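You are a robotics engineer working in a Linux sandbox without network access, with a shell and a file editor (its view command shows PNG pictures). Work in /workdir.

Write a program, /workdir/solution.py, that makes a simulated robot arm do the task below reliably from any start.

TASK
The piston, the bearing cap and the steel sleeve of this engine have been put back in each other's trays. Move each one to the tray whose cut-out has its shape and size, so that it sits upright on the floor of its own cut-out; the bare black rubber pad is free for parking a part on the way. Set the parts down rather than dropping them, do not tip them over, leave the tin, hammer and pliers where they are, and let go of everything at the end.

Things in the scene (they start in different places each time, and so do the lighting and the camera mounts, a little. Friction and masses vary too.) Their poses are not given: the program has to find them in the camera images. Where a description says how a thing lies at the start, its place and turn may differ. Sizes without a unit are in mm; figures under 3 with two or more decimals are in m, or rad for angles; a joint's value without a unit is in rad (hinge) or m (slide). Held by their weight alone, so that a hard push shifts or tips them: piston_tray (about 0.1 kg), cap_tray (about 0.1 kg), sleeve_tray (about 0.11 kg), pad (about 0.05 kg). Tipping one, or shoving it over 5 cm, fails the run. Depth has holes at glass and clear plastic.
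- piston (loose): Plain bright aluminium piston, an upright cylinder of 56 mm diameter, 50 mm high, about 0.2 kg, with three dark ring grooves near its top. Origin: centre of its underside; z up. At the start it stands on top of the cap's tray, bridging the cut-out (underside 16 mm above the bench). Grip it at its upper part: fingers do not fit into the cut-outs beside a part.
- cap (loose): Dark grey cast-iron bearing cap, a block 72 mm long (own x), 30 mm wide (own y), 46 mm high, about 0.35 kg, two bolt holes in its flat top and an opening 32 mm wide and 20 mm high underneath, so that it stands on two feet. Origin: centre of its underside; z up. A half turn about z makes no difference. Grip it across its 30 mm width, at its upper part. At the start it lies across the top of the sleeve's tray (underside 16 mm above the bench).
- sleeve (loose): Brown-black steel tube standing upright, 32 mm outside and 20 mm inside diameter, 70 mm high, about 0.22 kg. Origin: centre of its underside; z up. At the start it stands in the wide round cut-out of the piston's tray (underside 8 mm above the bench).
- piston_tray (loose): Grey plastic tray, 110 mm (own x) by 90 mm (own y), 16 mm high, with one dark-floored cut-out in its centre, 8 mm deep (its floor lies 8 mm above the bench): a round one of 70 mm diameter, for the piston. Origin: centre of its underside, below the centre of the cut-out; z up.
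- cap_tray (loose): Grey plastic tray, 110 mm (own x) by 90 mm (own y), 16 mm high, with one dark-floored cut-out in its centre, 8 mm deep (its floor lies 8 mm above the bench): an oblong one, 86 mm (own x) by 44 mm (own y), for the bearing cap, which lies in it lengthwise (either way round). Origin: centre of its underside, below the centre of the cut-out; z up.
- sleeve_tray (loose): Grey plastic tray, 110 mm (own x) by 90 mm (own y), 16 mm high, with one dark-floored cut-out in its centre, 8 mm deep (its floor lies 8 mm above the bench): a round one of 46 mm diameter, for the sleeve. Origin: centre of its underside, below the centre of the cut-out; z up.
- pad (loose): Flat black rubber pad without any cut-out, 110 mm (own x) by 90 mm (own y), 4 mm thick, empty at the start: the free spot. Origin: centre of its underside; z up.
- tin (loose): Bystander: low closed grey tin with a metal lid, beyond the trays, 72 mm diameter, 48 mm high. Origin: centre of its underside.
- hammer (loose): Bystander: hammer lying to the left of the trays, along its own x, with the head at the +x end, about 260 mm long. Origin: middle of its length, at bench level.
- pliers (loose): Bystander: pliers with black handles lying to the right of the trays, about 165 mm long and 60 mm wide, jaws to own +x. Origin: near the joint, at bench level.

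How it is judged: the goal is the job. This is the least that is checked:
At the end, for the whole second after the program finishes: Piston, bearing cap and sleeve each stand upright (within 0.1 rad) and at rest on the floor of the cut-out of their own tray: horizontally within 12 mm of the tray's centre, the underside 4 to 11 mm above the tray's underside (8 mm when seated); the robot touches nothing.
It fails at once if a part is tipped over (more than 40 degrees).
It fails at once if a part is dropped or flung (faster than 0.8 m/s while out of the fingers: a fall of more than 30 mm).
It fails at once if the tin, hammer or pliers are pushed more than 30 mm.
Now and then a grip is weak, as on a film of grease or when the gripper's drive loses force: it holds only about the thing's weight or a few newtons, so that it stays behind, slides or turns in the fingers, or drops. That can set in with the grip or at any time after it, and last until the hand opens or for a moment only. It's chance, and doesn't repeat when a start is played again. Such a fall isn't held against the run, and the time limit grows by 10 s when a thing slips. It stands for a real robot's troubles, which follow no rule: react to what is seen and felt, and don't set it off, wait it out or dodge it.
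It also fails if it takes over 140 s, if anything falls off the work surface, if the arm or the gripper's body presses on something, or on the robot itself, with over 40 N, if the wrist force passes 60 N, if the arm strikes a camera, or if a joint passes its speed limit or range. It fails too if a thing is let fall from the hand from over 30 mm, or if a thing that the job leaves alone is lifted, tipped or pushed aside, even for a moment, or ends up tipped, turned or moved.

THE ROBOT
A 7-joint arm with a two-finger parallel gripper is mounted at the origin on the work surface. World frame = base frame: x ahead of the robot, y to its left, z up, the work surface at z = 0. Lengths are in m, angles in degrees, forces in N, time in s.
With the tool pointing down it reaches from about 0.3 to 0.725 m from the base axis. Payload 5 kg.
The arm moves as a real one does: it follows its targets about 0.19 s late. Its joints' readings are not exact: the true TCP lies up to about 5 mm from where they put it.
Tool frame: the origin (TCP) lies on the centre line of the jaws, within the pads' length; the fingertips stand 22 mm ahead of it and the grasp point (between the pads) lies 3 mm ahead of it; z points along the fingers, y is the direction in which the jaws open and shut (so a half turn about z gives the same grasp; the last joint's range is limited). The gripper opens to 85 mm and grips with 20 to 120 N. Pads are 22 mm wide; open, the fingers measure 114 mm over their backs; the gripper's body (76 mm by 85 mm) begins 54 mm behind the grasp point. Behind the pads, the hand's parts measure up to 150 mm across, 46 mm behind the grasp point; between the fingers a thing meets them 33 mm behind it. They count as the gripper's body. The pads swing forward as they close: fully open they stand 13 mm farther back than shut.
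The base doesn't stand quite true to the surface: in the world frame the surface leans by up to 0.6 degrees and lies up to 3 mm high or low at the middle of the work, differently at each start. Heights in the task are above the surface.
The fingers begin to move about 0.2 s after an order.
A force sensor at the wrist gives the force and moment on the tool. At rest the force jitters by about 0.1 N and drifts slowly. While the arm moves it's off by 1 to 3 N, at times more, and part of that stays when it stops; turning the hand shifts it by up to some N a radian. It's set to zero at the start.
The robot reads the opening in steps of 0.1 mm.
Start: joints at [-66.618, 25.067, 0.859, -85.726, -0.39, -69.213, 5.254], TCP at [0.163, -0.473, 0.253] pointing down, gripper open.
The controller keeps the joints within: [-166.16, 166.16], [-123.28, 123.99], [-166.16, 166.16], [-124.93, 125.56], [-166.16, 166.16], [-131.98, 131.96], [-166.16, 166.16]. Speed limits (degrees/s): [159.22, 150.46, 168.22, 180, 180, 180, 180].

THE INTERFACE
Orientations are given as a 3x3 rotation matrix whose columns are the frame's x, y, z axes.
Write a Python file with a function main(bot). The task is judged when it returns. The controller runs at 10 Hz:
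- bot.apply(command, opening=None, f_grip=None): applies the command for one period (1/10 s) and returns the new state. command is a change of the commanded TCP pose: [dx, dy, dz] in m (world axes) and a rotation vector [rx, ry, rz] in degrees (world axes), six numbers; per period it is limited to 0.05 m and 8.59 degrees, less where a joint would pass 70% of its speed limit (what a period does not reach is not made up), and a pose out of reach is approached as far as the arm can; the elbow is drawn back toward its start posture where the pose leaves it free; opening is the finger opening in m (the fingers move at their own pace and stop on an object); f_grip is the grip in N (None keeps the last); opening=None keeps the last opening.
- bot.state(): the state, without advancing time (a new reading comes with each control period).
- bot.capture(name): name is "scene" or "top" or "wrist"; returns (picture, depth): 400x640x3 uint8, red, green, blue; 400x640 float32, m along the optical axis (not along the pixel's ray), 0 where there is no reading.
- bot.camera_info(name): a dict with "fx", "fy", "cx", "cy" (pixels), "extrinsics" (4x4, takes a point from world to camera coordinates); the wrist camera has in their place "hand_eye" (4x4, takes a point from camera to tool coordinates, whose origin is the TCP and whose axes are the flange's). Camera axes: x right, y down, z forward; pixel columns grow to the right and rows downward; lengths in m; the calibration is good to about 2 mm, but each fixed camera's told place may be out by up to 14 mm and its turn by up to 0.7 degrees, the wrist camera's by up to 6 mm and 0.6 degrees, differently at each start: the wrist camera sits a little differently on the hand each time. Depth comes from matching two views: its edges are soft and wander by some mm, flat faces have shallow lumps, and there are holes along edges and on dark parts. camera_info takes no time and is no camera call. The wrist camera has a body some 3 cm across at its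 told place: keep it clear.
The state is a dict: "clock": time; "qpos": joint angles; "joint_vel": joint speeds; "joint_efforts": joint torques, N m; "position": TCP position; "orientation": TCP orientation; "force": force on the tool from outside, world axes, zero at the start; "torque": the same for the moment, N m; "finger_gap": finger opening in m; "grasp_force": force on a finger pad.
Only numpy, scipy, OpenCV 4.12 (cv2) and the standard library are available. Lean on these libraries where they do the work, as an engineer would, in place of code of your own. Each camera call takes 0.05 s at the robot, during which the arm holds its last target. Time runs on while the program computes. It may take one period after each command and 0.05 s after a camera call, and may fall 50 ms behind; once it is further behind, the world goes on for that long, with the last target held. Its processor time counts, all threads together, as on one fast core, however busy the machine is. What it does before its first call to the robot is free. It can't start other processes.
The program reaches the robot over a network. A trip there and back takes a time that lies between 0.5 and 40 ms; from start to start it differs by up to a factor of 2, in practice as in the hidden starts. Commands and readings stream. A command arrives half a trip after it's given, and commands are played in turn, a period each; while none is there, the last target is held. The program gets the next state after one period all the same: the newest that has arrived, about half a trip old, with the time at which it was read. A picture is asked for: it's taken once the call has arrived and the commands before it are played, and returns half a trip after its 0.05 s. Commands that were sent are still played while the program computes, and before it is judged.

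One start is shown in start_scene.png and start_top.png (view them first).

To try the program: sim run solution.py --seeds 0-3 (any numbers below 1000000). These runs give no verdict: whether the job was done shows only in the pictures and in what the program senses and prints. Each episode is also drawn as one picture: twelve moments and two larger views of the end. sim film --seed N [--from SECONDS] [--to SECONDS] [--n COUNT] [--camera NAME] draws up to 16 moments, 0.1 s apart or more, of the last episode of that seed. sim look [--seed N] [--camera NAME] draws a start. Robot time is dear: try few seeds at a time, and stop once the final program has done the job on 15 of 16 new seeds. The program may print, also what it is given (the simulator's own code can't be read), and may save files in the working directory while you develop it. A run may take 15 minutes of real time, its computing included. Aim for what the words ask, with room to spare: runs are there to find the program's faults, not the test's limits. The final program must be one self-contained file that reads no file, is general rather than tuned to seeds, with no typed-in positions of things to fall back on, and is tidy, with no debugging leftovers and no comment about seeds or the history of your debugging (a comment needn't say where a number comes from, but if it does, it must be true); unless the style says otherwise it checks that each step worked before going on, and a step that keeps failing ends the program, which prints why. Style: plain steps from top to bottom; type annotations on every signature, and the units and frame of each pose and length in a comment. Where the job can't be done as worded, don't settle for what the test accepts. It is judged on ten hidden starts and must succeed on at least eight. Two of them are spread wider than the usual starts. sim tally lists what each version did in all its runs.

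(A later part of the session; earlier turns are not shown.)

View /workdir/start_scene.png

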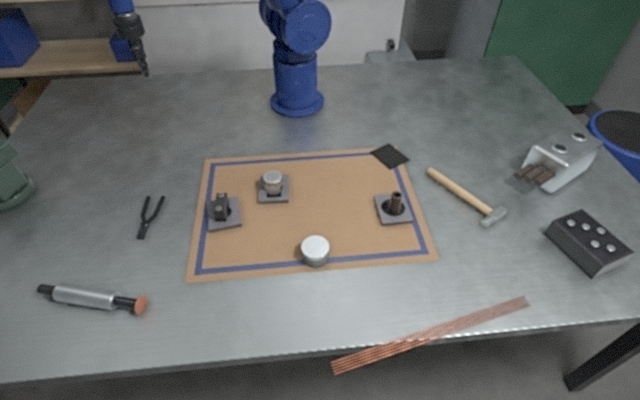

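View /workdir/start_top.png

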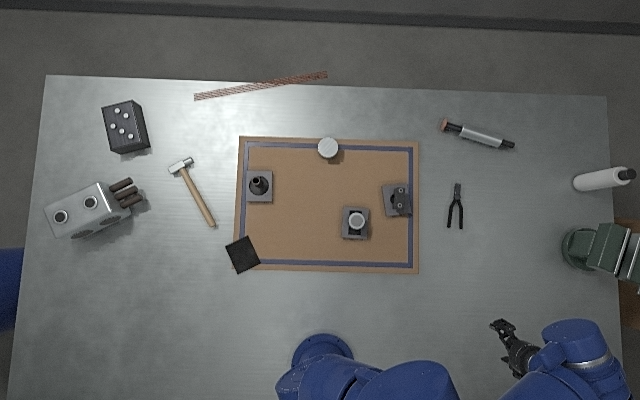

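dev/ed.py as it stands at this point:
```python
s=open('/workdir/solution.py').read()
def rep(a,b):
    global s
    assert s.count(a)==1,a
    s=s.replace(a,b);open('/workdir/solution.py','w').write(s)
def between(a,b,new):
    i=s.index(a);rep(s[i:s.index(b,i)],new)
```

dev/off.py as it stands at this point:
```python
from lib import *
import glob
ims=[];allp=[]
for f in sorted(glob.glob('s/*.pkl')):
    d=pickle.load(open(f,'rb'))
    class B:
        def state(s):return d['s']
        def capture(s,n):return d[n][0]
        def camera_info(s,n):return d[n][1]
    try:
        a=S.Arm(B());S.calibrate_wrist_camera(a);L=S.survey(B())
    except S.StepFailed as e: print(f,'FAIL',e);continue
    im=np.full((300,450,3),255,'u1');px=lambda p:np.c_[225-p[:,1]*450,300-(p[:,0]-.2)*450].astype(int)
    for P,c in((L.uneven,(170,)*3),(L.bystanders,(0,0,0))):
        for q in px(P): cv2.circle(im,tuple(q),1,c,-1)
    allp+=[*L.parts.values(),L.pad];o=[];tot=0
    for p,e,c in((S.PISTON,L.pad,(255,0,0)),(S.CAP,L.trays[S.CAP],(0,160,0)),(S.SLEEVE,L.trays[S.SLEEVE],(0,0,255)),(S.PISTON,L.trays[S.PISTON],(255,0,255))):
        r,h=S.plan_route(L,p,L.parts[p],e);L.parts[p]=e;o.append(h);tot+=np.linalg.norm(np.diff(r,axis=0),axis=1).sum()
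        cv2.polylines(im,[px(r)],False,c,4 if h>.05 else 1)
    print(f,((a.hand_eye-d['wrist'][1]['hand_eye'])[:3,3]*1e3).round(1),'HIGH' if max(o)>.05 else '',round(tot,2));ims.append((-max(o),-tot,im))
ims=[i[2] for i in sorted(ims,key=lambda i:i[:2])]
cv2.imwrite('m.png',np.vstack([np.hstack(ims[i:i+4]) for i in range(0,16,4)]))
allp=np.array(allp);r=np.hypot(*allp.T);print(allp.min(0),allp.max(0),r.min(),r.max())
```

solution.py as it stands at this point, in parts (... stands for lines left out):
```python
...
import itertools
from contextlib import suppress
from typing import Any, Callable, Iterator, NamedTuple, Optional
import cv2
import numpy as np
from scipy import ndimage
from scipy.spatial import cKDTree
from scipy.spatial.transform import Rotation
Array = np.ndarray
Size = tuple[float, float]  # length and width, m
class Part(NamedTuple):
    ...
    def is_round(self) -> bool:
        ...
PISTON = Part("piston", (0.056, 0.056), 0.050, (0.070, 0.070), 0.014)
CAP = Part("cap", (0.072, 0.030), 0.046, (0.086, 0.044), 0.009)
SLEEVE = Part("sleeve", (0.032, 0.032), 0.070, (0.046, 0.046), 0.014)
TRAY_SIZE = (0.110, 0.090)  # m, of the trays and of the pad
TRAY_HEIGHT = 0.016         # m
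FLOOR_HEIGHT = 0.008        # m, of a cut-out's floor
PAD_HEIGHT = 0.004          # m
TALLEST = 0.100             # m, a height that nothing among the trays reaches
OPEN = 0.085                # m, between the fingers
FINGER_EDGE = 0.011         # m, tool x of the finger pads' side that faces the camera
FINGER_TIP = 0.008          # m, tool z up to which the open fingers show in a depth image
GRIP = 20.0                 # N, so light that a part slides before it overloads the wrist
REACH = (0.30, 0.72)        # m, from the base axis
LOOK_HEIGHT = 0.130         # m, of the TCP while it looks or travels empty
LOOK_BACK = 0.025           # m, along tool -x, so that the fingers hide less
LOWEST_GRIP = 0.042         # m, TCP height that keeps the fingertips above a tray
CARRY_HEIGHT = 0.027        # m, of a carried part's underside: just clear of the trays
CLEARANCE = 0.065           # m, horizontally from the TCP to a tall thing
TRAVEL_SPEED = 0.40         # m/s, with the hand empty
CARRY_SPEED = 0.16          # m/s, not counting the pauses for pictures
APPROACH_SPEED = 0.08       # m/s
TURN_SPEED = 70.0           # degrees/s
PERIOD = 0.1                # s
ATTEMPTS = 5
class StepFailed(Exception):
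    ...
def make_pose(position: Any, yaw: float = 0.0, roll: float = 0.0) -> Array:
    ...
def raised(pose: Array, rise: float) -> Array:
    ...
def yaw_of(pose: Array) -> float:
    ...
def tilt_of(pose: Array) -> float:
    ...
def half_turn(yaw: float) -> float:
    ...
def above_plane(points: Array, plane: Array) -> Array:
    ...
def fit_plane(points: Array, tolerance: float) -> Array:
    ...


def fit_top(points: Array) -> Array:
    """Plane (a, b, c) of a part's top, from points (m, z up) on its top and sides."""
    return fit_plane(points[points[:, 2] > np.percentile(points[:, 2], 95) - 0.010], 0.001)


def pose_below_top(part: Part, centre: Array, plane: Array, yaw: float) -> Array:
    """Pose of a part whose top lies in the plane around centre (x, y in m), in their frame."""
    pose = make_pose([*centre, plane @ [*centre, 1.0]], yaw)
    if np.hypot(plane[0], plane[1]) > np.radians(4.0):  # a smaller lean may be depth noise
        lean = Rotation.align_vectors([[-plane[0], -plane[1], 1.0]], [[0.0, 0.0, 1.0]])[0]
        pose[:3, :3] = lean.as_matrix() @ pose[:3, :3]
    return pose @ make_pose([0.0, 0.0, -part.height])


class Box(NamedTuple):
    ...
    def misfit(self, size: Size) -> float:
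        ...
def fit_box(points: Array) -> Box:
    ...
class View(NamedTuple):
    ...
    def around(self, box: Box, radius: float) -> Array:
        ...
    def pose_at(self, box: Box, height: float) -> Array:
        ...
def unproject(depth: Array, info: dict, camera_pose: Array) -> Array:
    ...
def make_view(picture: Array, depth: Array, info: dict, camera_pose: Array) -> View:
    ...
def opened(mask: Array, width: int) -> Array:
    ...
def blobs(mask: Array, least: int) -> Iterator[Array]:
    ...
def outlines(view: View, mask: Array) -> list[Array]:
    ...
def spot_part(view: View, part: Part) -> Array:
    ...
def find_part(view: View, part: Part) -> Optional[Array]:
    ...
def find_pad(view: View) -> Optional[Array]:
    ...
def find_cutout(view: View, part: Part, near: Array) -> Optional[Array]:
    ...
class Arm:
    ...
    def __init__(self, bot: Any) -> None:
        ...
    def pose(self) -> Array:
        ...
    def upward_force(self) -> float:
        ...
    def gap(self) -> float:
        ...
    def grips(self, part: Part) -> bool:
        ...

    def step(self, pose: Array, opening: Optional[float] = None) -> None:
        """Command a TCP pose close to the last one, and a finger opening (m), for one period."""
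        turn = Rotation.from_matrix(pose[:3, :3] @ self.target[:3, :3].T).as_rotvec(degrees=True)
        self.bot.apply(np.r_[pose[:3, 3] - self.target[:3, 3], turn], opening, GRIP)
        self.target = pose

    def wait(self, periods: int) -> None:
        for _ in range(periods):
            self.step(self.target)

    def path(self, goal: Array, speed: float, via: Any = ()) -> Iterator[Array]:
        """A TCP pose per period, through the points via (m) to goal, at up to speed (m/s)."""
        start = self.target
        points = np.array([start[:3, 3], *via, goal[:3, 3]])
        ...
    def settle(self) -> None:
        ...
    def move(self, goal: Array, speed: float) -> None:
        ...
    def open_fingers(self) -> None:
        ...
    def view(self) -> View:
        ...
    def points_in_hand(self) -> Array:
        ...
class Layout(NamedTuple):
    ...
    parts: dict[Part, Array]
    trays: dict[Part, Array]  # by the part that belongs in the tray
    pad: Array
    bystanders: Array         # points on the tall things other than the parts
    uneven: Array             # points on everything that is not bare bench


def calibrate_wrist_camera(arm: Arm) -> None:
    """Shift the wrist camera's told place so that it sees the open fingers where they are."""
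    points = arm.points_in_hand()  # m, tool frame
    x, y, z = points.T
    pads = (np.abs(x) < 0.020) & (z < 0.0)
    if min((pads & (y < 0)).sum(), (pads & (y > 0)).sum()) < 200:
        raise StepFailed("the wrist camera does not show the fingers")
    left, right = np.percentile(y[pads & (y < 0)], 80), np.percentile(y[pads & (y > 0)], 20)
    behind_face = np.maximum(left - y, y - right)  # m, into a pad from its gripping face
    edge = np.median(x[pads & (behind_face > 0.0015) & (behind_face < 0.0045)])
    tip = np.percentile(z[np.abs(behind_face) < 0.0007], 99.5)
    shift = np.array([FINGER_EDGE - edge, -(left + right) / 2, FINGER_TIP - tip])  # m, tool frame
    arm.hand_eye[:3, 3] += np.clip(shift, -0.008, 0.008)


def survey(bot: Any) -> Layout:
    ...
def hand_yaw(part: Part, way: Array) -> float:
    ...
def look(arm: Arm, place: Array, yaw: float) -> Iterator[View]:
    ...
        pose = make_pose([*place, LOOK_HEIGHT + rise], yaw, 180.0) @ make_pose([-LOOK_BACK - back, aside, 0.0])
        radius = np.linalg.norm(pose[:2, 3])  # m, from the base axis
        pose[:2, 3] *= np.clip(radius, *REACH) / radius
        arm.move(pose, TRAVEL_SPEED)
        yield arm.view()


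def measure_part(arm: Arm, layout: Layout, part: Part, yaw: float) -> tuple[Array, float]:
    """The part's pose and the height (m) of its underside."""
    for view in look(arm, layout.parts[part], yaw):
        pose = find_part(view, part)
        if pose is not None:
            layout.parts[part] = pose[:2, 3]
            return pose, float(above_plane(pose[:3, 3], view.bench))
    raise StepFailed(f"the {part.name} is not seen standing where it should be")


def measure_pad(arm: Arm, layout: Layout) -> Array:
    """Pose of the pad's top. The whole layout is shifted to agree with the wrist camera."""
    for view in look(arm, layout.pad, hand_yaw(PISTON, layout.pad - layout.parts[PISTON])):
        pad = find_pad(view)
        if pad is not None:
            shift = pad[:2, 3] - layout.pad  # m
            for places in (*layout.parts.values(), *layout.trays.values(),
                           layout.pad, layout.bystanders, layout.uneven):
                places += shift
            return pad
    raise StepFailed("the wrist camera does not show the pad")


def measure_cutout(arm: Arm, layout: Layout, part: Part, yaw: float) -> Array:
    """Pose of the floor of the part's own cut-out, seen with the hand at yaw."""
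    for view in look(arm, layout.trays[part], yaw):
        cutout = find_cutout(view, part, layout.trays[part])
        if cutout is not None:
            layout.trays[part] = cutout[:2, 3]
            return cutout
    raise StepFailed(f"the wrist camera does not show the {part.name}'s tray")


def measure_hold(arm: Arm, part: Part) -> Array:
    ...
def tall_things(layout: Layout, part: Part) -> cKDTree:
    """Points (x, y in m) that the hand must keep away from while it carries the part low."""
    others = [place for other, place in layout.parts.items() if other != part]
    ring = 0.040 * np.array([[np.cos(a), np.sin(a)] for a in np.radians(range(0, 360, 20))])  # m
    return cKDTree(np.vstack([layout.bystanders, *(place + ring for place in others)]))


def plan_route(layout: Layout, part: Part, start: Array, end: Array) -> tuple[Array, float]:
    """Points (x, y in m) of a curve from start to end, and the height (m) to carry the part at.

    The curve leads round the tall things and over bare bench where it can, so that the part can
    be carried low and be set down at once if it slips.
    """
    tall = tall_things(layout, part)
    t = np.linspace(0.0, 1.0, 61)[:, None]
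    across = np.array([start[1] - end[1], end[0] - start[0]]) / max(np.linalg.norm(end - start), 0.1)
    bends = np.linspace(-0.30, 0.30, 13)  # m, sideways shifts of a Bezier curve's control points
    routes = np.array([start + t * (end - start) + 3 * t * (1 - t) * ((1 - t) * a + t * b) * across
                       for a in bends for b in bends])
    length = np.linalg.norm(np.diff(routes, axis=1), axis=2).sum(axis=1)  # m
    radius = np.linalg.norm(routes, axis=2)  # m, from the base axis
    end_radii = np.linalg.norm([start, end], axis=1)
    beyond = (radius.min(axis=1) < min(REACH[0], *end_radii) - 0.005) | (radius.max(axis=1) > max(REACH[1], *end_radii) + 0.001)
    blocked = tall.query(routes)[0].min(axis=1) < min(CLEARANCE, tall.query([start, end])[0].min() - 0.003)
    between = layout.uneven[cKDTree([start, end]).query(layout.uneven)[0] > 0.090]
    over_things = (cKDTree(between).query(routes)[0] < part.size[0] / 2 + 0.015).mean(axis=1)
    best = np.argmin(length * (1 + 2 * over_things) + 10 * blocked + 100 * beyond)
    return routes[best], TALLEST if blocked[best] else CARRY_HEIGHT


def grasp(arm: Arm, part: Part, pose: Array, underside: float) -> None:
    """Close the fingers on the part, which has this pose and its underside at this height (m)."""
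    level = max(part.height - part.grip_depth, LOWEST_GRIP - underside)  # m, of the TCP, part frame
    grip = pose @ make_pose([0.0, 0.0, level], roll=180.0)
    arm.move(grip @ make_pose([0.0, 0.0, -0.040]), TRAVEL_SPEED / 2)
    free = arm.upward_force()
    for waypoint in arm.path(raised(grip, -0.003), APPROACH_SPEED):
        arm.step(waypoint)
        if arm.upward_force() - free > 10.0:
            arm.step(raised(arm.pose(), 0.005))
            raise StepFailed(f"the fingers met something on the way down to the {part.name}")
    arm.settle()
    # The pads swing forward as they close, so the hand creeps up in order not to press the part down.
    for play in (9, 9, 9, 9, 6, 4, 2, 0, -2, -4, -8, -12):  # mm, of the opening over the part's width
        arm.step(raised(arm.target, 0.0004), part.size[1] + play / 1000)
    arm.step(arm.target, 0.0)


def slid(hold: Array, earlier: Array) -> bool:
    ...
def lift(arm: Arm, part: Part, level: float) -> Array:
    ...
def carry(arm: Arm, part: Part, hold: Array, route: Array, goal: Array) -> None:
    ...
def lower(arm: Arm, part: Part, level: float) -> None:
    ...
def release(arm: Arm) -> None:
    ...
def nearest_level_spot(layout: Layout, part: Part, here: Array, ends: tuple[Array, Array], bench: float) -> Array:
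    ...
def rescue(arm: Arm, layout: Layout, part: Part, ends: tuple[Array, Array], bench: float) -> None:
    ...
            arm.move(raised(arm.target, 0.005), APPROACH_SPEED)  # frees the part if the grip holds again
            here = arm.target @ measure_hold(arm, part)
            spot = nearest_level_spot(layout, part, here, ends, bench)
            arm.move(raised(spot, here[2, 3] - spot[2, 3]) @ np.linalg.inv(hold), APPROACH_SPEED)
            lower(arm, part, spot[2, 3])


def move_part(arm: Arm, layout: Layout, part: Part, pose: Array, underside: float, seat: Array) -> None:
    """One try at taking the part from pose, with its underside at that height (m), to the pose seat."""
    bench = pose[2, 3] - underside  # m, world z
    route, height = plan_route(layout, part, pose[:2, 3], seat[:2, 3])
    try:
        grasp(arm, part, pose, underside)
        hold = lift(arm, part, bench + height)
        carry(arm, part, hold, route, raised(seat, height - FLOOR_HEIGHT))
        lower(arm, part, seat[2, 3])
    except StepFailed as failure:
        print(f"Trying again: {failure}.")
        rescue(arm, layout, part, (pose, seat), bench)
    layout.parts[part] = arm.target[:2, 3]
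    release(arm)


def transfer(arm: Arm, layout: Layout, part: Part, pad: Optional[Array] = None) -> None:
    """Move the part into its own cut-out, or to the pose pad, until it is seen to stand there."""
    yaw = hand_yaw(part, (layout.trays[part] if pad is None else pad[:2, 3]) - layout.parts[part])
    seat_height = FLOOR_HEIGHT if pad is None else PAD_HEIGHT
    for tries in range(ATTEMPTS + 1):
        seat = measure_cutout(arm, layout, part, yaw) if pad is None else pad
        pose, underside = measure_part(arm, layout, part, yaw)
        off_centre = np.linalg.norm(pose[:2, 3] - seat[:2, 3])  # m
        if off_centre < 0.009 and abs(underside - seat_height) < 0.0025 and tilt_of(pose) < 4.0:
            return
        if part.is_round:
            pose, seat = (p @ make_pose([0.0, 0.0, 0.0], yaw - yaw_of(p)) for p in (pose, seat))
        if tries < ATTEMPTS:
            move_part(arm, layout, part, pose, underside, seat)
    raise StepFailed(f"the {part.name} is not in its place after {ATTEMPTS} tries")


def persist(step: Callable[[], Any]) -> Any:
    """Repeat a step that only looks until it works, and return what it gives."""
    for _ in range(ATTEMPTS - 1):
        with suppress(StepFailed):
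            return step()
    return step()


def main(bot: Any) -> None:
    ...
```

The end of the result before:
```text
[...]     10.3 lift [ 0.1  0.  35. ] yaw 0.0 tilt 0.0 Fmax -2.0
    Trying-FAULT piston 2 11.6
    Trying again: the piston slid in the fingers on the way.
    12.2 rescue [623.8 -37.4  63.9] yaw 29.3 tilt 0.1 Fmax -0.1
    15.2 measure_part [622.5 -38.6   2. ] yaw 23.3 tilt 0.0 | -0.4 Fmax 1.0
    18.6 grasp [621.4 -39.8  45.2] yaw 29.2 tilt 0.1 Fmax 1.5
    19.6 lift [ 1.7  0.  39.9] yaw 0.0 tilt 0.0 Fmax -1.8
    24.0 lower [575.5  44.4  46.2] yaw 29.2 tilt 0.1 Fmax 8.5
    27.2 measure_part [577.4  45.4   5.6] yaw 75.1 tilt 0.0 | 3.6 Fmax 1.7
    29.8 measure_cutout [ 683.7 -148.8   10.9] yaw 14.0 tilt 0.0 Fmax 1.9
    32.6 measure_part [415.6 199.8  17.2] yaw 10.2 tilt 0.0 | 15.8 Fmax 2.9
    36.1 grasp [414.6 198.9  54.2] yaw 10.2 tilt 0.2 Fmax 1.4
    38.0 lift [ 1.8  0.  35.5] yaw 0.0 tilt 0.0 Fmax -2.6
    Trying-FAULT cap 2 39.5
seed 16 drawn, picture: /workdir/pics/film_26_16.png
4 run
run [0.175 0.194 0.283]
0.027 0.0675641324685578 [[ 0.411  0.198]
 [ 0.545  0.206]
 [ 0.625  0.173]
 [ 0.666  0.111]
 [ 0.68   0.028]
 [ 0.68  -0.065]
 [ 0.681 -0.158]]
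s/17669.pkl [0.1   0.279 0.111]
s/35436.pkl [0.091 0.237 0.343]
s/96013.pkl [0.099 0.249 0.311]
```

```bash
cd /workdir/dev; python3 - <<'E'
from ed import *
between('    others = [place for','def plan_route(','''    circle = np.array([[np.cos(a), np.sin(a)] for a in np.radians(range(0, 360, 20))])
    rings = [place + (max(other.size[0] / 2, 0.025) + 0.003) * circle
             for other, place in layout.parts.items() if other != part]  # x, y in m
    return cKDTree(np.vstack([layout.bystanders, *rings]))


''')
rep("np.linspace(-0.30, 0.30, 13)","np.linspace(-0.40, 0.40, 21)")
between('def move_part(','def transfer(','''def move_part(arm: Arm, layout: Layout, part: Part, start: Stand, end: Stand) -> None:
    """One try at taking the part from start to end; it finishes with the hand open and raised."""
    route, height = plan_route(layout, part, start.pose[:2, 3], end.pose[:2, 3])
    try:
        grasp(arm, part, start)
        hold = lift(arm, part, start.bench + height)  # tool frame
        carry(arm, part, hold, route, raised(end.pose, height - end.height))
        lower(arm, part, end.pose[2, 3])
    except StepFailed as failure:
        print(f"Trying again: {failure}.")
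        reached = cKDTree(route).query(arm.target[:2, 3])[1]
        bench = np.linspace(start.bench, end.bench, len(route))[reached]  # m, world z
        rescue(arm, layout, part, (start.pose, end.pose), bench)
    layout.parts[part] = arm.target[:2, 3]
    release(arm)


''')
between('def transfer(','def persist(','''def transfer(arm: Arm, layout: Layout, part: Part, pad: Optional[Stand] = None) -> None:
    """Move the part into its own cut-out, or onto the pad if given, until it is seen to stand there."""
    yaw = hand_yaw(part, (layout.trays[part] if pad is None else layout.pad) - layout.parts[part])
    for tries in range(ATTEMPTS + 1):
        seat = measure_cutout(arm, layout, part, yaw) if pad is None else pad
        now = measure_part(arm, layout, part, yaw)
        off_centre = np.linalg.norm(now.pose[:2, 3] - seat.pose[:2, 3])  # m
        if off_centre < 0.009 and abs(now.height - seat.height) < 0.0025 and tilt_of(now.pose) < LEAST_TILT:
            return
        if part.is_round:
            now, seat = now.turned_to(yaw), seat.turned_to(yaw)
        if tries < ATTEMPTS:
            move_part(arm, layout, part, now, seat)
    raise StepFailed(f"the {part.name} is not in its place after {ATTEMPTS} tries")


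''')
rep('''def calibrate_wrist_camera(''','''class Stand(NamedTuple):
    """Where a part stands, or is to stand."""
    pose: Array    # of the part, world frame
    height: float  # m, of its underside

    @property
    def bench(self) -> float:
        """World z of the bench below it, m."""
        return self.pose[2, 3] - self.height

    def turned_to(self, yaw: float) -> "Stand":
        """The same, spun about its own z to the heading yaw (degrees from world x)."""
        return Stand(self.pose @ make_pose([0.0, 0.0, 0.0], yaw - yaw_of(self.pose)), self.height)


def calibrate_wrist_camera(''')
rep('''yaw: float) -> tuple[Array, float]:
    """The part's pose and the height (m) of its underside."""''','''yaw: float) -> Stand:
    """Where the part stands, seen with the hand at yaw."""''')
rep("return pose, float(above_plane(pose[:3, 3], view.bench))","return Stand(pose, float(above_plane(pose[:3, 3], view.bench)))")
rep('''layout: Layout) -> Array:
    """Pose of the pad's top. The''','''layout: Layout) -> Stand:
    """The middle of the pad's top. The''')
rep("            return pad\n","            return Stand(pad, PAD_HEIGHT)\n")
rep('''yaw: float) -> Array:
    """Pose of the floor of the part's own cut-out''','''yaw: float) -> Stand:
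    """The middle of the floor of the part's own cut-out''')
rep("            return cutout\n","            return Stand(cutout, FLOOR_HEIGHT)\n")
between('def grasp(','    arm.move(grip @','''def grasp(arm: Arm, part: Part, stand: Stand) -> None:
    """Come down along the axis of the part and close the fingers on its upper part."""
    level = max(part.height - part.grip_depth, LOWEST_GRIP - stand.height)  # m, of the TCP, part frame
    grip = stand.pose @ make_pose([0.0, 0.0, level], roll=180.0)  # TCP pose, world frame
''')
rep('''    def wait(self, periods: int) -> None:
''','''    def wait(self, periods: int) -> None:
        """Hold the target for so many periods."""
''')
rep('is not seen standing where it should be','is not seen standing; it may have fallen over')
E
python3 off.py | grep -E "HIGH|FAIL"; cat ../solution.py
```

```text
s/23369.pkl [-3.2 -0.   4.4] HIGH 1.32
"""Put the piston, the bearing cap and the sleeve back into their own trays.

The piston is parked on the pad, which frees the trays one after the other. The top camera
finds things roughly, the wrist camera measures them, and parts are set down by touch.

Lengths are in m, angles in degrees, forces in N. A pose is a 4x4 matrix. Poses and points are
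in the world frame unless a comment names another; a "height" is measured from the bench.
A part's frame has its origin at the centre of its underside, z up and x along its length.
"""
import itertools
from contextlib import suppress
from typing import Any, Callable, Iterator, NamedTuple, Optional

import cv2
import numpy as np
from scipy import ndimage
from scipy.spatial import cKDTree
from scipy.spatial.transform import Rotation

Array = np.ndarray
Size = tuple[float, float]  # length and width, m


class Part(NamedTuple):
    name: str
    size: Size         # m, along own x and y
    height: float      # m, along own z
    cutout: Size       # m, of the cut-out it belongs in
    grip_depth: float  # m, from its top down to the TCP

    @property
    def is_round(self) -> bool:
        return self.size[0] == self.size[1]


PISTON = Part("piston", (0.056, 0.056), 0.050, (0.070, 0.070), 0.014)
CAP = Part("cap", (0.072, 0.030), 0.046, (0.086, 0.044), 0.009)
SLEEVE = Part("sleeve", (0.032, 0.032), 0.070, (0.046, 0.046), 0.014)

TRAY_SIZE = (0.110, 0.090)  # m, of the trays and of the pad
TRAY_HEIGHT = 0.016         # m
FLOOR_HEIGHT = 0.008        # m, of a cut-out's floor
PAD_HEIGHT = 0.004          # m
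TALLEST = 0.100             # m, a height that nothing among the trays reaches

OPEN = 0.085                # m, between the fingers
FINGER_EDGE = 0.011         # m, tool x of the finger pads' side that faces the camera
FINGER_TIP = 0.008          # m, tool z up to which the open fingers show in a depth image
GRIP = 20.0                 # N, so light that a part slides before it overloads the wrist
REACH = (0.30, 0.72)        # m, from the base axis

LOOK_HEIGHT = 0.130         # m, of the TCP while it looks or travels empty
LOOK_BACK = 0.025           # m, along tool -x, so that the fingers hide less
LOWEST_GRIP = 0.042         # m, TCP height that keeps the fingertips above a tray
CARRY_HEIGHT = 0.027        # m, of a carried part's underside: just clear of the trays
CLEARANCE = 0.065           # m, horizontally from the TCP to a tall thing

TRAVEL_SPEED = 0.40         # m/s, with the hand empty
CARRY_SPEED = 0.16          # m/s, not counting the pauses for pictures
APPROACH_SPEED = 0.08       # m/s
TURN_SPEED = 70.0           # degrees/s
PERIOD = 0.1                # s
ATTEMPTS = 5


class StepFailed(Exception):
    """A step's check did not pass; the message says why."""


# ---------------------------------------------------------------- geometry

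def make_pose(position: Any, yaw: float = 0.0, roll: float = 0.0) -> Array:
    """Pose at position (m), rolled about x and then turned about z (degrees)."""
    pose = np.eye(4)
    pose[:3, :3] = Rotation.from_euler("xz", [roll, yaw], degrees=True).as_matrix()
    pose[:3, 3] = position
    return pose


def raised(pose: Array, rise: float) -> Array:
    """The pose moved up by rise (m, world z)."""
    return make_pose([0.0, 0.0, rise]) @ pose


def yaw_of(pose: Array) -> float:
    """Heading of the pose's x axis, degrees from world x."""
    return float(np.degrees(np.arctan2(pose[1, 0], pose[0, 0])))


def tilt_of(pose: Array) -> float:
    """Lean of the pose's z axis from the z axis of the frame it is given in, degrees."""
    return float(np.degrees(np.arccos(min(1.0, abs(pose[2, 2])))))


def half_turn(yaw: float) -> float:
    """The yaw, or the yaw turned by 180 degrees, whichever lies within 90 degrees of zero."""
    return (yaw + 90.0) % 180.0 - 90.0


def above_plane(points: Array, plane: Array) -> Array:
    """How far (m, along z) points lie above the plane (a, b, c): z = a x + b y + c."""
    return points[..., 2] - points[..., 0] * plane[0] - points[..., 1] * plane[1] - plane[2]


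def fit_plane(points: Array, tolerance: float) -> Array:
    """The roughly level plane (a, b, c) that most points (m) lie within tolerance (m) of."""
    if len(points) < 50:
        raise StepFailed("too few depth readings")
    points = points[::len(points) // 1500 + 1].astype(float)
    rows = np.c_[points[:, :2], np.ones(len(points))]
    triples = np.random.default_rng(0).integers(len(points), size=(150, 3))
    planes = (np.linalg.pinv(rows[triples]) @ points[triples, 2:])[..., 0]
    support = (np.abs(planes @ rows.T - points[:, 2]) < tolerance).sum(axis=1)
    plane = planes[np.argmax(support * (np.hypot(planes[:, 0], planes[:, 1]) < 0.6))]
    for _ in range(4):
        near = np.abs(above_plane(points, plane)) < tolerance
        plane = np.linalg.lstsq(rows[near], points[near, 2], rcond=None)[0]
    return plane


def fit_top(points: Array) -> Array:
    """Plane (a, b, c) of a part's top, from points (m, z up) on its top and sides."""
    return fit_plane(points[points[:, 2] > np.percentile(points[:, 2], 95) - 0.010], 0.001)


def pose_below_top(part: Part, centre: Array, plane: Array, yaw: float) -> Array:
    """Pose of a part whose top lies in the plane around centre (x, y in m), in their frame."""
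    pose = make_pose([*centre, plane @ [*centre, 1.0]], yaw)
    if np.hypot(plane[0], plane[1]) > np.radians(4.0):  # a smaller lean may be depth noise
        lean = Rotation.align_vectors([[-plane[0], -plane[1], 1.0]], [[0.0, 0.0, 1.0]])[0]
        pose[:3, :3] = lean.as_matrix() @ pose[:3, :3]
    return pose @ make_pose([0.0, 0.0, -part.height])


class Box(NamedTuple):
    centre: Array  # x, y in m
    size: Size
    yaw: float     # degrees, of the long side

    def misfit(self, size: Size) -> float:
        """The larger of the differences in length and width, m."""
        return float(np.abs(np.subtract(self.size, size)).max())


def fit_box(points: Array) -> Box:
    """The smallest rectangle round points (m), seen from above."""
    centre, (a, b), angle = cv2.minAreaRect((points[:, :2] * 1000).astype(np.float32))
    return Box(np.array(centre) / 1000, (max(a, b) / 1000, min(a, b) / 1000),
               half_turn(angle if a >= b else angle + 90.0))


# ---------------------------------------------------------------- seeing

class View(NamedTuple):
    points: Array      # per pixel: x, y, z in m
    height: Array      # per pixel, m
    brightness: Array  # per pixel, 0 to 255
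    reachable: Array   # per pixel: lies in or just around the arm's reach
    bench: Array       # plane (a, b, c)

    def around(self, box: Box, radius: float) -> Array:
        """Mask of the pixels below the hand within radius (m, horizontally) of the box's centre."""
        distance = np.hypot(self.points[..., 0] - box.centre[0], self.points[..., 1] - box.centre[1])  # m
        return (distance < radius) & (self.height < TALLEST)

    def pose_at(self, box: Box, height: float) -> Array:
        """Level pose of the box at a height (m)."""
        return make_pose([*box.centre, self.bench @ [*box.centre, 1.0] + height], box.yaw)


def unproject(depth: Array, info: dict, camera_pose: Array) -> Array:
    """A point (m) per pixel, in the frame that camera_pose is given in."""
    across = ((np.arange(depth.shape[1]) - info["cx"]) / info["fx"]).astype(np.float32)
    down = ((np.arange(depth.shape[0]) - info["cy"]) / info["fy"]).astype(np.float32)
    return cv2.transform(cv2.merge([depth * across, depth * down[:, None], depth]), camera_pose[:3])


def make_view(picture: Array, depth: Array, info: dict, camera_pose: Array) -> View:
    """Fill the holes in the depth (m), take it to the world frame and find the bench in it."""
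    nearest = ndimage.distance_transform_edt(depth == 0, return_distances=False, return_indices=True)
    points = unproject(cv2.medianBlur(depth[tuple(nearest)], 3), info, camera_pose)
    radius = np.hypot(points[..., 0], points[..., 1])  # m, from the base axis
    reachable = (radius > REACH[0] - 0.1) & (radius < REACH[1] + 0.13) & (points[..., 0] > 0.0)
    bench = fit_plane(points[reachable & (np.abs(points[..., 2]) < 0.04)], 0.0025)
    return View(points, above_plane(points, bench), picture.max(axis=2), reachable, bench)


def opened(mask: Array, width: int) -> Array:
    """The mask without whatever is narrower than width (pixels)."""
    return cv2.morphologyEx(mask.astype(np.uint8), cv2.MORPH_OPEN, np.ones((width, width), np.uint8))


def blobs(mask: Array, least: int) -> Iterator[Array]:
    """The mask's connected pieces of at least so many pixels."""
    count, labels, stats, _ = cv2.connectedComponentsWithStats(mask.astype(np.uint8))
    return (labels == i for i in range(1, count) if stats[i, cv2.CC_STAT_AREA] >= least)


def outlines(view: View, mask: Array) -> list[Array]:
    """Points (m) along each outer and inner border of the mask."""
    contours = cv2.findContours(mask, cv2.RETR_LIST, cv2.CHAIN_APPROX_NONE)[0]
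    return [view.points[c[:, 0, 1], c[:, 0, 0]] for c in contours if len(c) > 50]


def spot_part(view: View, part: Part) -> Array:
    """Rough place (x, y in m) of a part that stands on a tray, from the top camera."""
    boxes = []
    for blob in blobs(view.height > 0.040, 25):
        if view.reachable[blob].all() and view.height[blob].max() < part.height + TRAY_HEIGHT + 0.012:
            box = fit_box(view.points[blob])
            if (np.abs(view.height[view.around(box, 0.055)] - TRAY_HEIGHT) < 0.005).mean() > 0.25:
                boxes.append(box)
    box = min(boxes, key=lambda b: b.misfit(part.size), default=None)
    if box is None or box.misfit(part.size) > 0.016:
        raise StepFailed(f"the top camera does not show the {part.name}")
    return box.centre


def find_part(view: View, part: Part) -> Optional[Array]:
    """Pose of a standing or leaning part, from the shape of its top in a wrist view."""
    tall = (view.height > part.height - 0.010) & (view.height < part.height + TRAY_HEIGHT + 0.012)
    for blob in blobs(opened(tall, 5), 600):
        plane = fit_top(view.points[blob])
        top = opened(blob & (np.abs(above_plane(view.points, plane)) < 0.003), 3) > 0
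        if top.sum() > 300:
            box = fit_box(view.points[top])
            if box.misfit(part.size) < 0.006:
                return pose_below_top(part, box.centre, plane, box.yaw)
    return None


def find_pad(view: View) -> Optional[Array]:
    """Pose of the pad's top: the flat dark patch that best makes a rectangle of its size."""
    flat = view.reachable & (np.abs(view.height) < 0.011)
    brightness = cv2.medianBlur(view.brightness, 3)
    best, least_misfit = None, 0.014  # m
    for level in range(15, 120, 6):
        for outline in outlines(view, opened(flat & (brightness < level), 5)):
            box = fit_box(outline)
            filled = cv2.contourArea(outline[:, :2].copy()) > 0.85 * box.size[0] * box.size[1]
            if filled and box.misfit(TRAY_SIZE) < least_misfit and flat[view.around(box, 0.040)].mean() > 0.8:
                best, least_misfit = box, box.misfit(TRAY_SIZE)
    return None if best is None else view.pose_at(best, PAD_HEIGHT)


def find_cutout(view: View, part: Part, near: Array) -> Optional[Array]:
    """Pose of the floor of the part's cut-out, close to near (x, y in m), in a wrist view.

    Where something hides the cut-out's rim, the tray's outline stands in for it.
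    """
    tray_top = opened(np.abs(view.height - TRAY_HEIGHT) < 0.0035, 5)
    boxes = [fit_box(outline) for outline in outlines(view, tray_top)]
    for size, tolerance in ((part.cutout, 0.004), (TRAY_SIZE, 0.006)):  # m
        for box in boxes:
            if box.misfit(size) < tolerance and np.linalg.norm(box.centre - near) < 0.060:
                return view.pose_at(box, FLOOR_HEIGHT)
    return None


# ---------------------------------------------------------------- the arm

class Arm:
    """Smooth motion and the wrist camera, on top of the robot's interface."""

    def __init__(self, bot: Any) -> None:
        self.bot = bot
        self.target = self.pose()                      # commanded TCP pose
        self.camera = bot.camera_info("wrist")
        self.hand_eye = np.array(self.camera["hand_eye"])  # camera pose, tool frame

    def pose(self) -> Array:
        """Measured TCP pose."""
        state = self.bot.state()
        pose = make_pose(state["position"])
        pose[:3, :3] = state["orientation"]
        return pose

    def upward_force(self) -> float:
        """Force on the tool along world z, N."""
        return float(self.bot.state()["force"][2])

    def gap(self) -> float:
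        """Opening of the fingers, m."""
        return float(self.bot.state()["finger_gap"])

    def grips(self, part: Part) -> bool:
        """Whether the fingers stand as far apart as the part is wide."""
        return abs(self.gap() - part.size[1]) < 0.005

    def step(self, pose: Array, opening: Optional[float] = None) -> None:
        """Command a TCP pose close to the last one, and a finger opening (m), for one period."""
        turn = Rotation.from_matrix(pose[:3, :3] @ self.target[:3, :3].T).as_rotvec(degrees=True)
        self.bot.apply(np.r_[pose[:3, 3] - self.target[:3, 3], turn], opening, GRIP)
        self.target = pose

    def wait(self, periods: int) -> None:
        """Hold the target for so many periods."""
        for _ in range(periods):
            self.step(self.target)

    def path(self, goal: Array, speed: float, via: Any = ()) -> Iterator[Array]:
        """A TCP pose per period, through the points via (m) to goal, at up to speed (m/s)."""
        start = self.target
        points = np.array([start[:3, 3], *via, goal[:3, 3]])
        along = np.r_[0.0, np.cumsum(np.linalg.norm(np.diff(points, axis=0), axis=1))]  # m
        turn = Rotation.from_matrix(goal[:3, :3] @ start[:3, :3].T).as_rotvec(degrees=True)
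        cruise = int(max(along[-1] / speed, np.linalg.norm(turn) / TURN_SPEED) / PERIOD) + 1
        pace = np.convolve(np.ones(cruise), np.ones(min(cruise + 1, 5)))
        for share in np.cumsum(pace) / pace.sum():
            pose = make_pose([np.interp(share * along[-1], along, axis) for axis in points.T])
            pose[:3, :3] = Rotation.from_rotvec(share * turn, degrees=True).as_matrix() @ start[:3, :3]
            yield pose

    def settle(self) -> None:
        """Wait until the arm rests on its target."""
        for _ in range(15):
            self.wait(1)
            error = np.linalg.norm(self.pose()[:3, 3] - self.target[:3, 3])  # m
            if error < 0.0015 and np.abs(self.bot.state()["joint_vel"]).max() < 1.5:
                return
        if error > 0.0025:  # the controller drops what it cannot reach
            self.target = self.pose()

    def move(self, goal: Array, speed: float) -> None:
        """Move the TCP to the pose goal at up to speed (m/s), bending round the base, and rest."""
< truncated lines 327-386 >
...(pads & (y > 0)).sum()) < 200:
        raise StepFailed("the wrist camera does not show the fingers")
    left, right = np.percentile(y[pads & (y < 0)], 80), np.percentile(y[pads & (y > 0)], 20)
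    behind_face = np.maximum(left - y, y - right)  # m, into a pad from its gripping face
    edge = np.median(x[pads & (behind_face > 0.0015) & (behind_face < 0.0045)])
    tip = np.percentile(z[np.abs(behind_face) < 0.0007], 99.5)
    shift = np.array([FINGER_EDGE - edge, -(left + right) / 2, FINGER_TIP - tip])  # m, tool frame
    arm.hand_eye[:3, 3] += np.clip(shift, -0.008, 0.008)


def survey(bot: Any) -> Layout:
    """Find everything with the top camera. Each tray is known by the part that it starts with."""
    info = bot.camera_info("top")
    view = make_view(*bot.capture("top"), info, np.linalg.inv(info["extrinsics"]))
    parts = {part: spot_part(view, part) for part in (PISTON, CAP, SLEEVE)}
    trays = {CAP: parts[PISTON].copy(), SLEEVE: parts[CAP].copy(), PISTON: parts[SLEEVE].copy()}
    pad = find_pad(view)
    if pad is None:
        raise StepFailed("the top camera does not show the pad")
    below_arm = view.reachable & ~ndimage.binary_dilation(view.height > LOOK_HEIGHT, iterations=3)
    places, height = view.points[below_arm][:, :2], view.height[below_arm]  # m
    off_parts = cKDTree(list(parts.values())).query(places)[0] > 0.055
    on_pad = (np.abs((places - pad[:2, 3]) @ pad[:2, :2]) < np.divide(TRAY_SIZE, 2)).all(axis=1)
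    return Layout(parts, trays, pad[:2, 3], places[off_parts & (height > 0.022)],
                  places[on_pad | (height > 0.008)])


def hand_yaw(part: Part, way: Array) -> float:
    """Yaw of the hand for a part that is to travel by way (x, y in m).

    A round part gets one finger ahead of it and one behind, which keeps it from toppling if it
    slips. The cap is only looked at with this yaw: its own sets the grip.
    """
    return half_turn(np.degrees(np.arctan2(way[1], way[0])) + 90.0) if part.is_round else 0.0


def look(arm: Arm, place: Array, yaw: float) -> Iterator[View]:
    """Wrist views of a place (x, y in m) with the hand at yaw: each from a new standpoint."""
    for back, aside, rise in ((0.0, 0.0, 0.0), (0.02, 0.03, 0.02), (-0.01, -0.03, 0.06)):  # m
        pose = make_pose([*place, LOOK_HEIGHT + rise], yaw, 180.0) @ make_pose([-LOOK_BACK - back, aside, 0.0])
        radius = np.linalg.norm(pose[:2, 3])  # m, from the base axis
        pose[:2, 3] *= np.clip(radius, *REACH) / radius
        arm.move(pose, TRAVEL_SPEED)
        yield arm.view()


def measure_part(arm: Arm, layout: Layout, part: Part, yaw: float) -> Stand:
    """Where the part stands, seen with the hand at yaw."""
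    for view in look(arm, layout.parts[part], yaw):
        pose = find_part(view, part)
        if pose is not None:
            layout.parts[part] = pose[:2, 3]
            return Stand(pose, float(above_plane(pose[:3, 3], view.bench)))
    raise StepFailed(f"the {part.name} is not seen standing; it may have fallen over")


def measure_pad(arm: Arm, layout: Layout) -> Stand:
    """The middle of the pad's top. The whole layout is shifted to agree with the wrist camera."""
    for view in look(arm, layout.pad, hand_yaw(PISTON, layout.pad - layout.parts[PISTON])):
        pad = find_pad(view)
        if pad is not None:
            shift = pad[:2, 3] - layout.pad  # m
            for places in (*layout.parts.values(), *layout.trays.values(),
                           layout.pad, layout.bystanders, layout.uneven):
                places += shift
            return Stand(pad, PAD_HEIGHT)
    raise StepFailed("the wrist camera does not show the pad")


def measure_cutout(arm: Arm, layout: Layout, part: Part, yaw: float) -> Stand:
    """The middle of the floor of the part's own cut-out, seen with the hand at yaw."""
    for view in look(arm, layout.trays[part], yaw):
        cutout = find_cutout(view, part, layout.trays[part])
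        if cutout is not None:
            layout.trays[part] = cutout[:2, 3]
            return Stand(cutout, FLOOR_HEIGHT)
    raise StepFailed(f"the wrist camera does not show the {part.name}'s tray")


def measure_hold(arm: Arm, part: Part) -> Array:
    """Pose (tool frame) of the part in the fingers, from its top face and its near edge."""
    if not arm.grips(part):
        raise StepFailed(f"the {part.name} is not in the fingers")
    points = arm.points_in_hand() * [1.0, -1.0, -1.0]  # m, tool frame rolled so that z is up
    points = points[np.abs(points[:, 1]) < part.size[1] / 2 - 0.003]
    if len(points) < 500:
        raise StepFailed(f"the {part.name} has slid out of the fingers")
    plane = fit_top(points)
    top = points[np.abs(above_plane(points, plane)) < 0.003]
    edge = np.percentile(top[:, 0], 99.7)  # m
    centre = np.array([edge - part.size[0] / 2 / np.hypot(1.0, plane[0]), 0.0])
    plane[1] = 0.0  # the finger pads keep the part from leaning toward them
    return make_pose([0.0, 0.0, 0.0], roll=180.0) @ pose_below_top(part, centre, plane, 0.0)


def tall_things(layout: Layout, part: Part) -> cKDTree:
    """Points (x, y in m) that the hand must keep away from while it carries the part low."""
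    circle = np.array([[np.cos(a), np.sin(a)] for a in np.radians(range(0, 360, 20))])
    rings = [place + (max(other.size[0] / 2, 0.025) + 0.003) * circle
             for other, place in layout.parts.items() if other != part]  # x, y in m
    return cKDTree(np.vstack([layout.bystanders, *rings]))


def plan_route(layout: Layout, part: Part, start: Array, end: Array) -> tuple[Array, float]:
    """Points (x, y in m) of a curve from start to end, and the height (m) to carry the part at.

    The curve leads round the tall things and over bare bench where it can, so that the part can
    be carried low and be set down at once if it slips.
    """
    tall = tall_things(layout, part)
    t = np.linspace(0.0, 1.0, 61)[:, None]
    across = np.array([start[1] - end[1], end[0] - start[0]]) / max(np.linalg.norm(end - start), 0.1)
    bends = np.linspace(-0.40, 0.40, 21)  # m, sideways shifts of a Bezier curve's control points
    routes = np.array([start + t * (end - start) + 3 * t * (1 - t) * ((1 - t) * a + t * b) * across
                       for a in bends for b in bends])
    length = np.linalg.norm(np.diff(routes, axis=1), axis=2).sum(axis=1)  # m
    radius = np.linalg.norm(routes, axis=2)  # m, from the base axis
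    end_radii = np.linalg.norm([start, end], axis=1)
    beyond = (radius.min(axis=1) < min(REACH[0], *end_radii) - 0.005) | (radius.max(axis=1) > max(REACH[1], *end_radii) + 0.001)
    blocked = tall.query(routes)[0].min(axis=1) < min(CLEARANCE, tall.query([start, end])[0].min() - 0.003)
    between = layout.uneven[cKDTree([start, end]).query(layout.uneven)[0] > 0.090]
    over_things = (cKDTree(between).query(routes)[0] < part.size[0] / 2 + 0.015).mean(axis=1)
    best = np.argmin(length * (1 + 2 * over_things) + 10 * blocked + 100 * beyond)
    return routes[best], TALLEST if blocked[best] else CARRY_HEIGHT


def grasp(arm: Arm, part: Part, stand: Stand) -> None:
    """Come down along the axis of the part and close the fingers on its upper part."""
    level = max(part.height - part.grip_depth, LOWEST_GRIP - stand.height)  # m, of the TCP, part frame
    grip = stand.pose @ make_pose([0.0, 0.0, level], roll=180.0)  # TCP pose, world frame
    arm.move(grip @ make_pose([0.0, 0.0, -0.040]), TRAVEL_SPEED / 2)
    free = arm.upward_force()
    for waypoint in arm.path(raised(grip, -0.003), APPROACH_SPEED):
        arm.step(waypoint)
        if arm.upward_force() - free > 10.0:
            arm.step(raised(arm.pose(), 0.005))
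            raise StepFailed(f"the fingers met something on the way down to the {part.name}")
    arm.settle()
    # The pads swing forward as they close, so the hand creeps up in order not to press the part down.
    for play in (9, 9, 9, 9, 6, 4, 2, 0, -2, -4, -8, -12):  # mm, of the opening over the part's width
        arm.step(raised(arm.target, 0.0004), part.size[1] + play / 1000)
    arm.step(arm.target, 0.0)


def slid(hold: Array, earlier: Array) -> bool:
    """Whether the part has moved between two of its poses in the tool frame."""
    return bool(np.linalg.norm(hold[:3, 3] - earlier[:3, 3]) > 0.004)


def lift(arm: Arm, part: Part, level: float) -> Array:
    """Raise the part's underside to level (m, world z); return its pose in the tool frame."""
    before = measure_hold(arm, part)
    arm.move(raised(arm.target, level - (arm.target @ before)[2, 3]), APPROACH_SPEED)
    hold = measure_hold(arm, part)
    if slid(hold, before):
        raise StepFailed(f"the {part.name} slid in the fingers as it was lifted")
    return hold


def carry(arm: Arm, part: Part, hold: Array, route: Array, goal: Array) -> None:
    """Carry the part (pose hold, tool frame) along route (x, y in m) to the pose goal."""
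    hand_goal = goal @ np.linalg.inv(hold)
    via = np.c_[route, np.linspace(arm.target[2, 3], hand_goal[2, 3], len(route))]
    for pose in arm.path(hand_goal, CARRY_SPEED, via[1:-1]):
        arm.step(pose)
        if slid(measure_hold(arm, part), hold):
            raise StepFailed(f"the {part.name} slid in the fingers on the way")
    arm.settle()


def lower(arm: Arm, part: Part, level: float) -> None:
    """Lower the held part until it stands, as expected with its underside at level (m, world z).

    A weak grip passes on no touch, so the hand goes only a little beyond where it expects one.
    """
    free = arm.upward_force()
    landing = -np.inf  # m, world z of the TCP when the part stands
    for count in itertools.count():
        if count % 4 == 0:
            underside = (arm.target @ measure_hold(arm, part))[2, 3]  # m, world z
            landing = max(landing, arm.target[2, 3] + level - underside)
        left = arm.target[2, 3] - landing  # m
        if left < -0.005:
            return
        arm.step(raised(arm.target, -np.clip(0.25 * left, 0.0003, 0.002)))
        if arm.upward_force() - free > 2.5:
            arm.step(raised(arm.target, arm.pose()[2, 3] - arm.target[2, 3]))
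            return


def release(arm: Arm) -> None:
    """Let go and rise straight up. Empty fingers rise first, as a lost part may stand beside them."""
    if arm.gap() > 0.005:
        arm.open_fingers()
    for pose in arm.path(raised(arm.target, max(LOOK_HEIGHT - arm.target[2, 3], 0.0)), TRAVEL_SPEED / 2):
        arm.step(pose)
    arm.open_fingers()


def nearest_level_spot(layout: Layout, part: Part, here: Array, ends: tuple[Array, Array], bench: float) -> Array:
    """The pose nearest to the pose here in which the part can stand.

    It is one of the poses ends or lies on bare bench, which is at bench (m, world z).
    """
    places = here[:2, 3] + np.mgrid[-0.1:0.1:41j, -0.1:0.1:41j].reshape(2, -1).T  # x, y in m
    footprint = np.mgrid[-0.5:0.5:7j, -0.5:0.5:7j].reshape(2, -1).T * part.size  # m, part frame
    covered = places[:, None] + footprint @ here[:2, :2].T  # x, y in m
    bare = np.isinf(cKDTree(layout.uneven).query(covered, distance_upper_bound=0.008)[0]).all(axis=1)
    roomy = tall_things(layout, part).query(places)[0] > CLEARANCE
    radius = np.linalg.norm(places, axis=1)  # m, from the base axis
    places = places[bare & roomy & (radius > REACH[0]) & (radius < REACH[1])]
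    closest = places[np.argsort(np.linalg.norm(places - here[:2, 3], axis=1))[:1]]
    spots = [*ends, *(make_pose([*place, bench], yaw_of(here)) for place in closest)]
    return min(spots, key=lambda spot: np.linalg.norm(spot[:2, 3] - here[:2, 3]))


def rescue(arm: Arm, layout: Layout, part: Part, ends: tuple[Array, Array], bench: float) -> None:
    """After a slip: stop, and stand the part at one of the poses ends or at bench (m, world z).

    The hand stays low and guides it there sideways, so that it cannot topple off a tray's edge.
    """
    with suppress(StepFailed):  # a part that has left the fingers is looked for afterwards
        arm.wait(2)
        hold = measure_hold(arm, part)  # tool frame
        if (arm.target @ hold)[2, 3] - bench > 0.004:
            arm.move(raised(arm.target, 0.005), APPROACH_SPEED)  # frees the part if the grip holds again
            here = arm.target @ measure_hold(arm, part)
            spot = nearest_level_spot(layout, part, here, ends, bench)
            arm.move(raised(spot, here[2, 3] - spot[2, 3]) @ np.linalg.inv(hold), APPROACH_SPEED)
            lower(arm, part, spot[2, 3])


def move_part(arm: Arm, layout: Layout, part: Part, start: Stand, end: Stand) -> None:
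    """One try at taking the part from start to end; it finishes with the hand open and raised."""
    route, height = plan_route(layout, part, start.pose[:2, 3], end.pose[:2, 3])
    try:
        grasp(arm, part, start)
        hold = lift(arm, part, start.bench + height)  # tool frame
        carry(arm, part, hold, route, raised(end.pose, height - end.height))
        lower(arm, part, end.pose[2, 3])
    except StepFailed as failure:
        print(f"Trying again: {failure}.")
        reached = cKDTree(route).query(arm.target[:2, 3])[1]
        bench = np.linspace(start.bench, end.bench, len(route))[reached]  # m, world z
        rescue(arm, layout, part, (start.pose, end.pose), bench)
    layout.parts[part] = arm.target[:2, 3]
    release(arm)


def transfer(arm: Arm, layout: Layout, part: Part, pad: Optional[Stand] = None) -> None:
    """Move the part into its own cut-out, or onto the pad if given, until it is seen to stand there."""
    yaw = hand_yaw(part, (layout.trays[part] if pad is None else layout.pad) - layout.parts[part])
    for tries in range(ATTEMPTS + 1):
        seat = measure_cutout(arm, layout, part, yaw) if pad is None else pad
        now = measure_part(arm, layout, part, yaw)
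        off_centre = np.linalg.norm(now.pose[:2, 3] - seat.pose[:2, 3])  # m
        if off_centre < 0.009 and abs(now.height - seat.height) < 0.0025 and tilt_of(now.pose) < LEAST_TILT:
            return
        if part.is_round:
            now, seat = now.turned_to(yaw), seat.turned_to(yaw)
        if tries < ATTEMPTS:
            move_part(arm, layout, part, now, seat)
    raise StepFailed(f"the {part.name} is not in its place after {ATTEMPTS} tries")


def persist(step: Callable[[], Any]) -> Any:
    """Repeat a step that only looks until it works, and return what it gives."""
    for _ in range(ATTEMPTS - 1):
        with suppress(StepFailed):
            return step()
    return step()


def main(bot: Any) -> None:
    arm = Arm(bot)
    try:
        persist(lambda: calibrate_wrist_camera(arm))
        layout = persist(lambda: survey(bot))
        pad = measure_pad(arm, layout)
        transfer(arm, layout, PISTON, pad)
        transfer(arm, layout, CAP)
        transfer(arm, layout, SLEEVE)
        transfer(arm, layout, PISTON)
    except StepFailed as failure:
        print(f"Stopped: {failure}.")
        return
    print("Done: each part was seen seated in its own tray.")
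```

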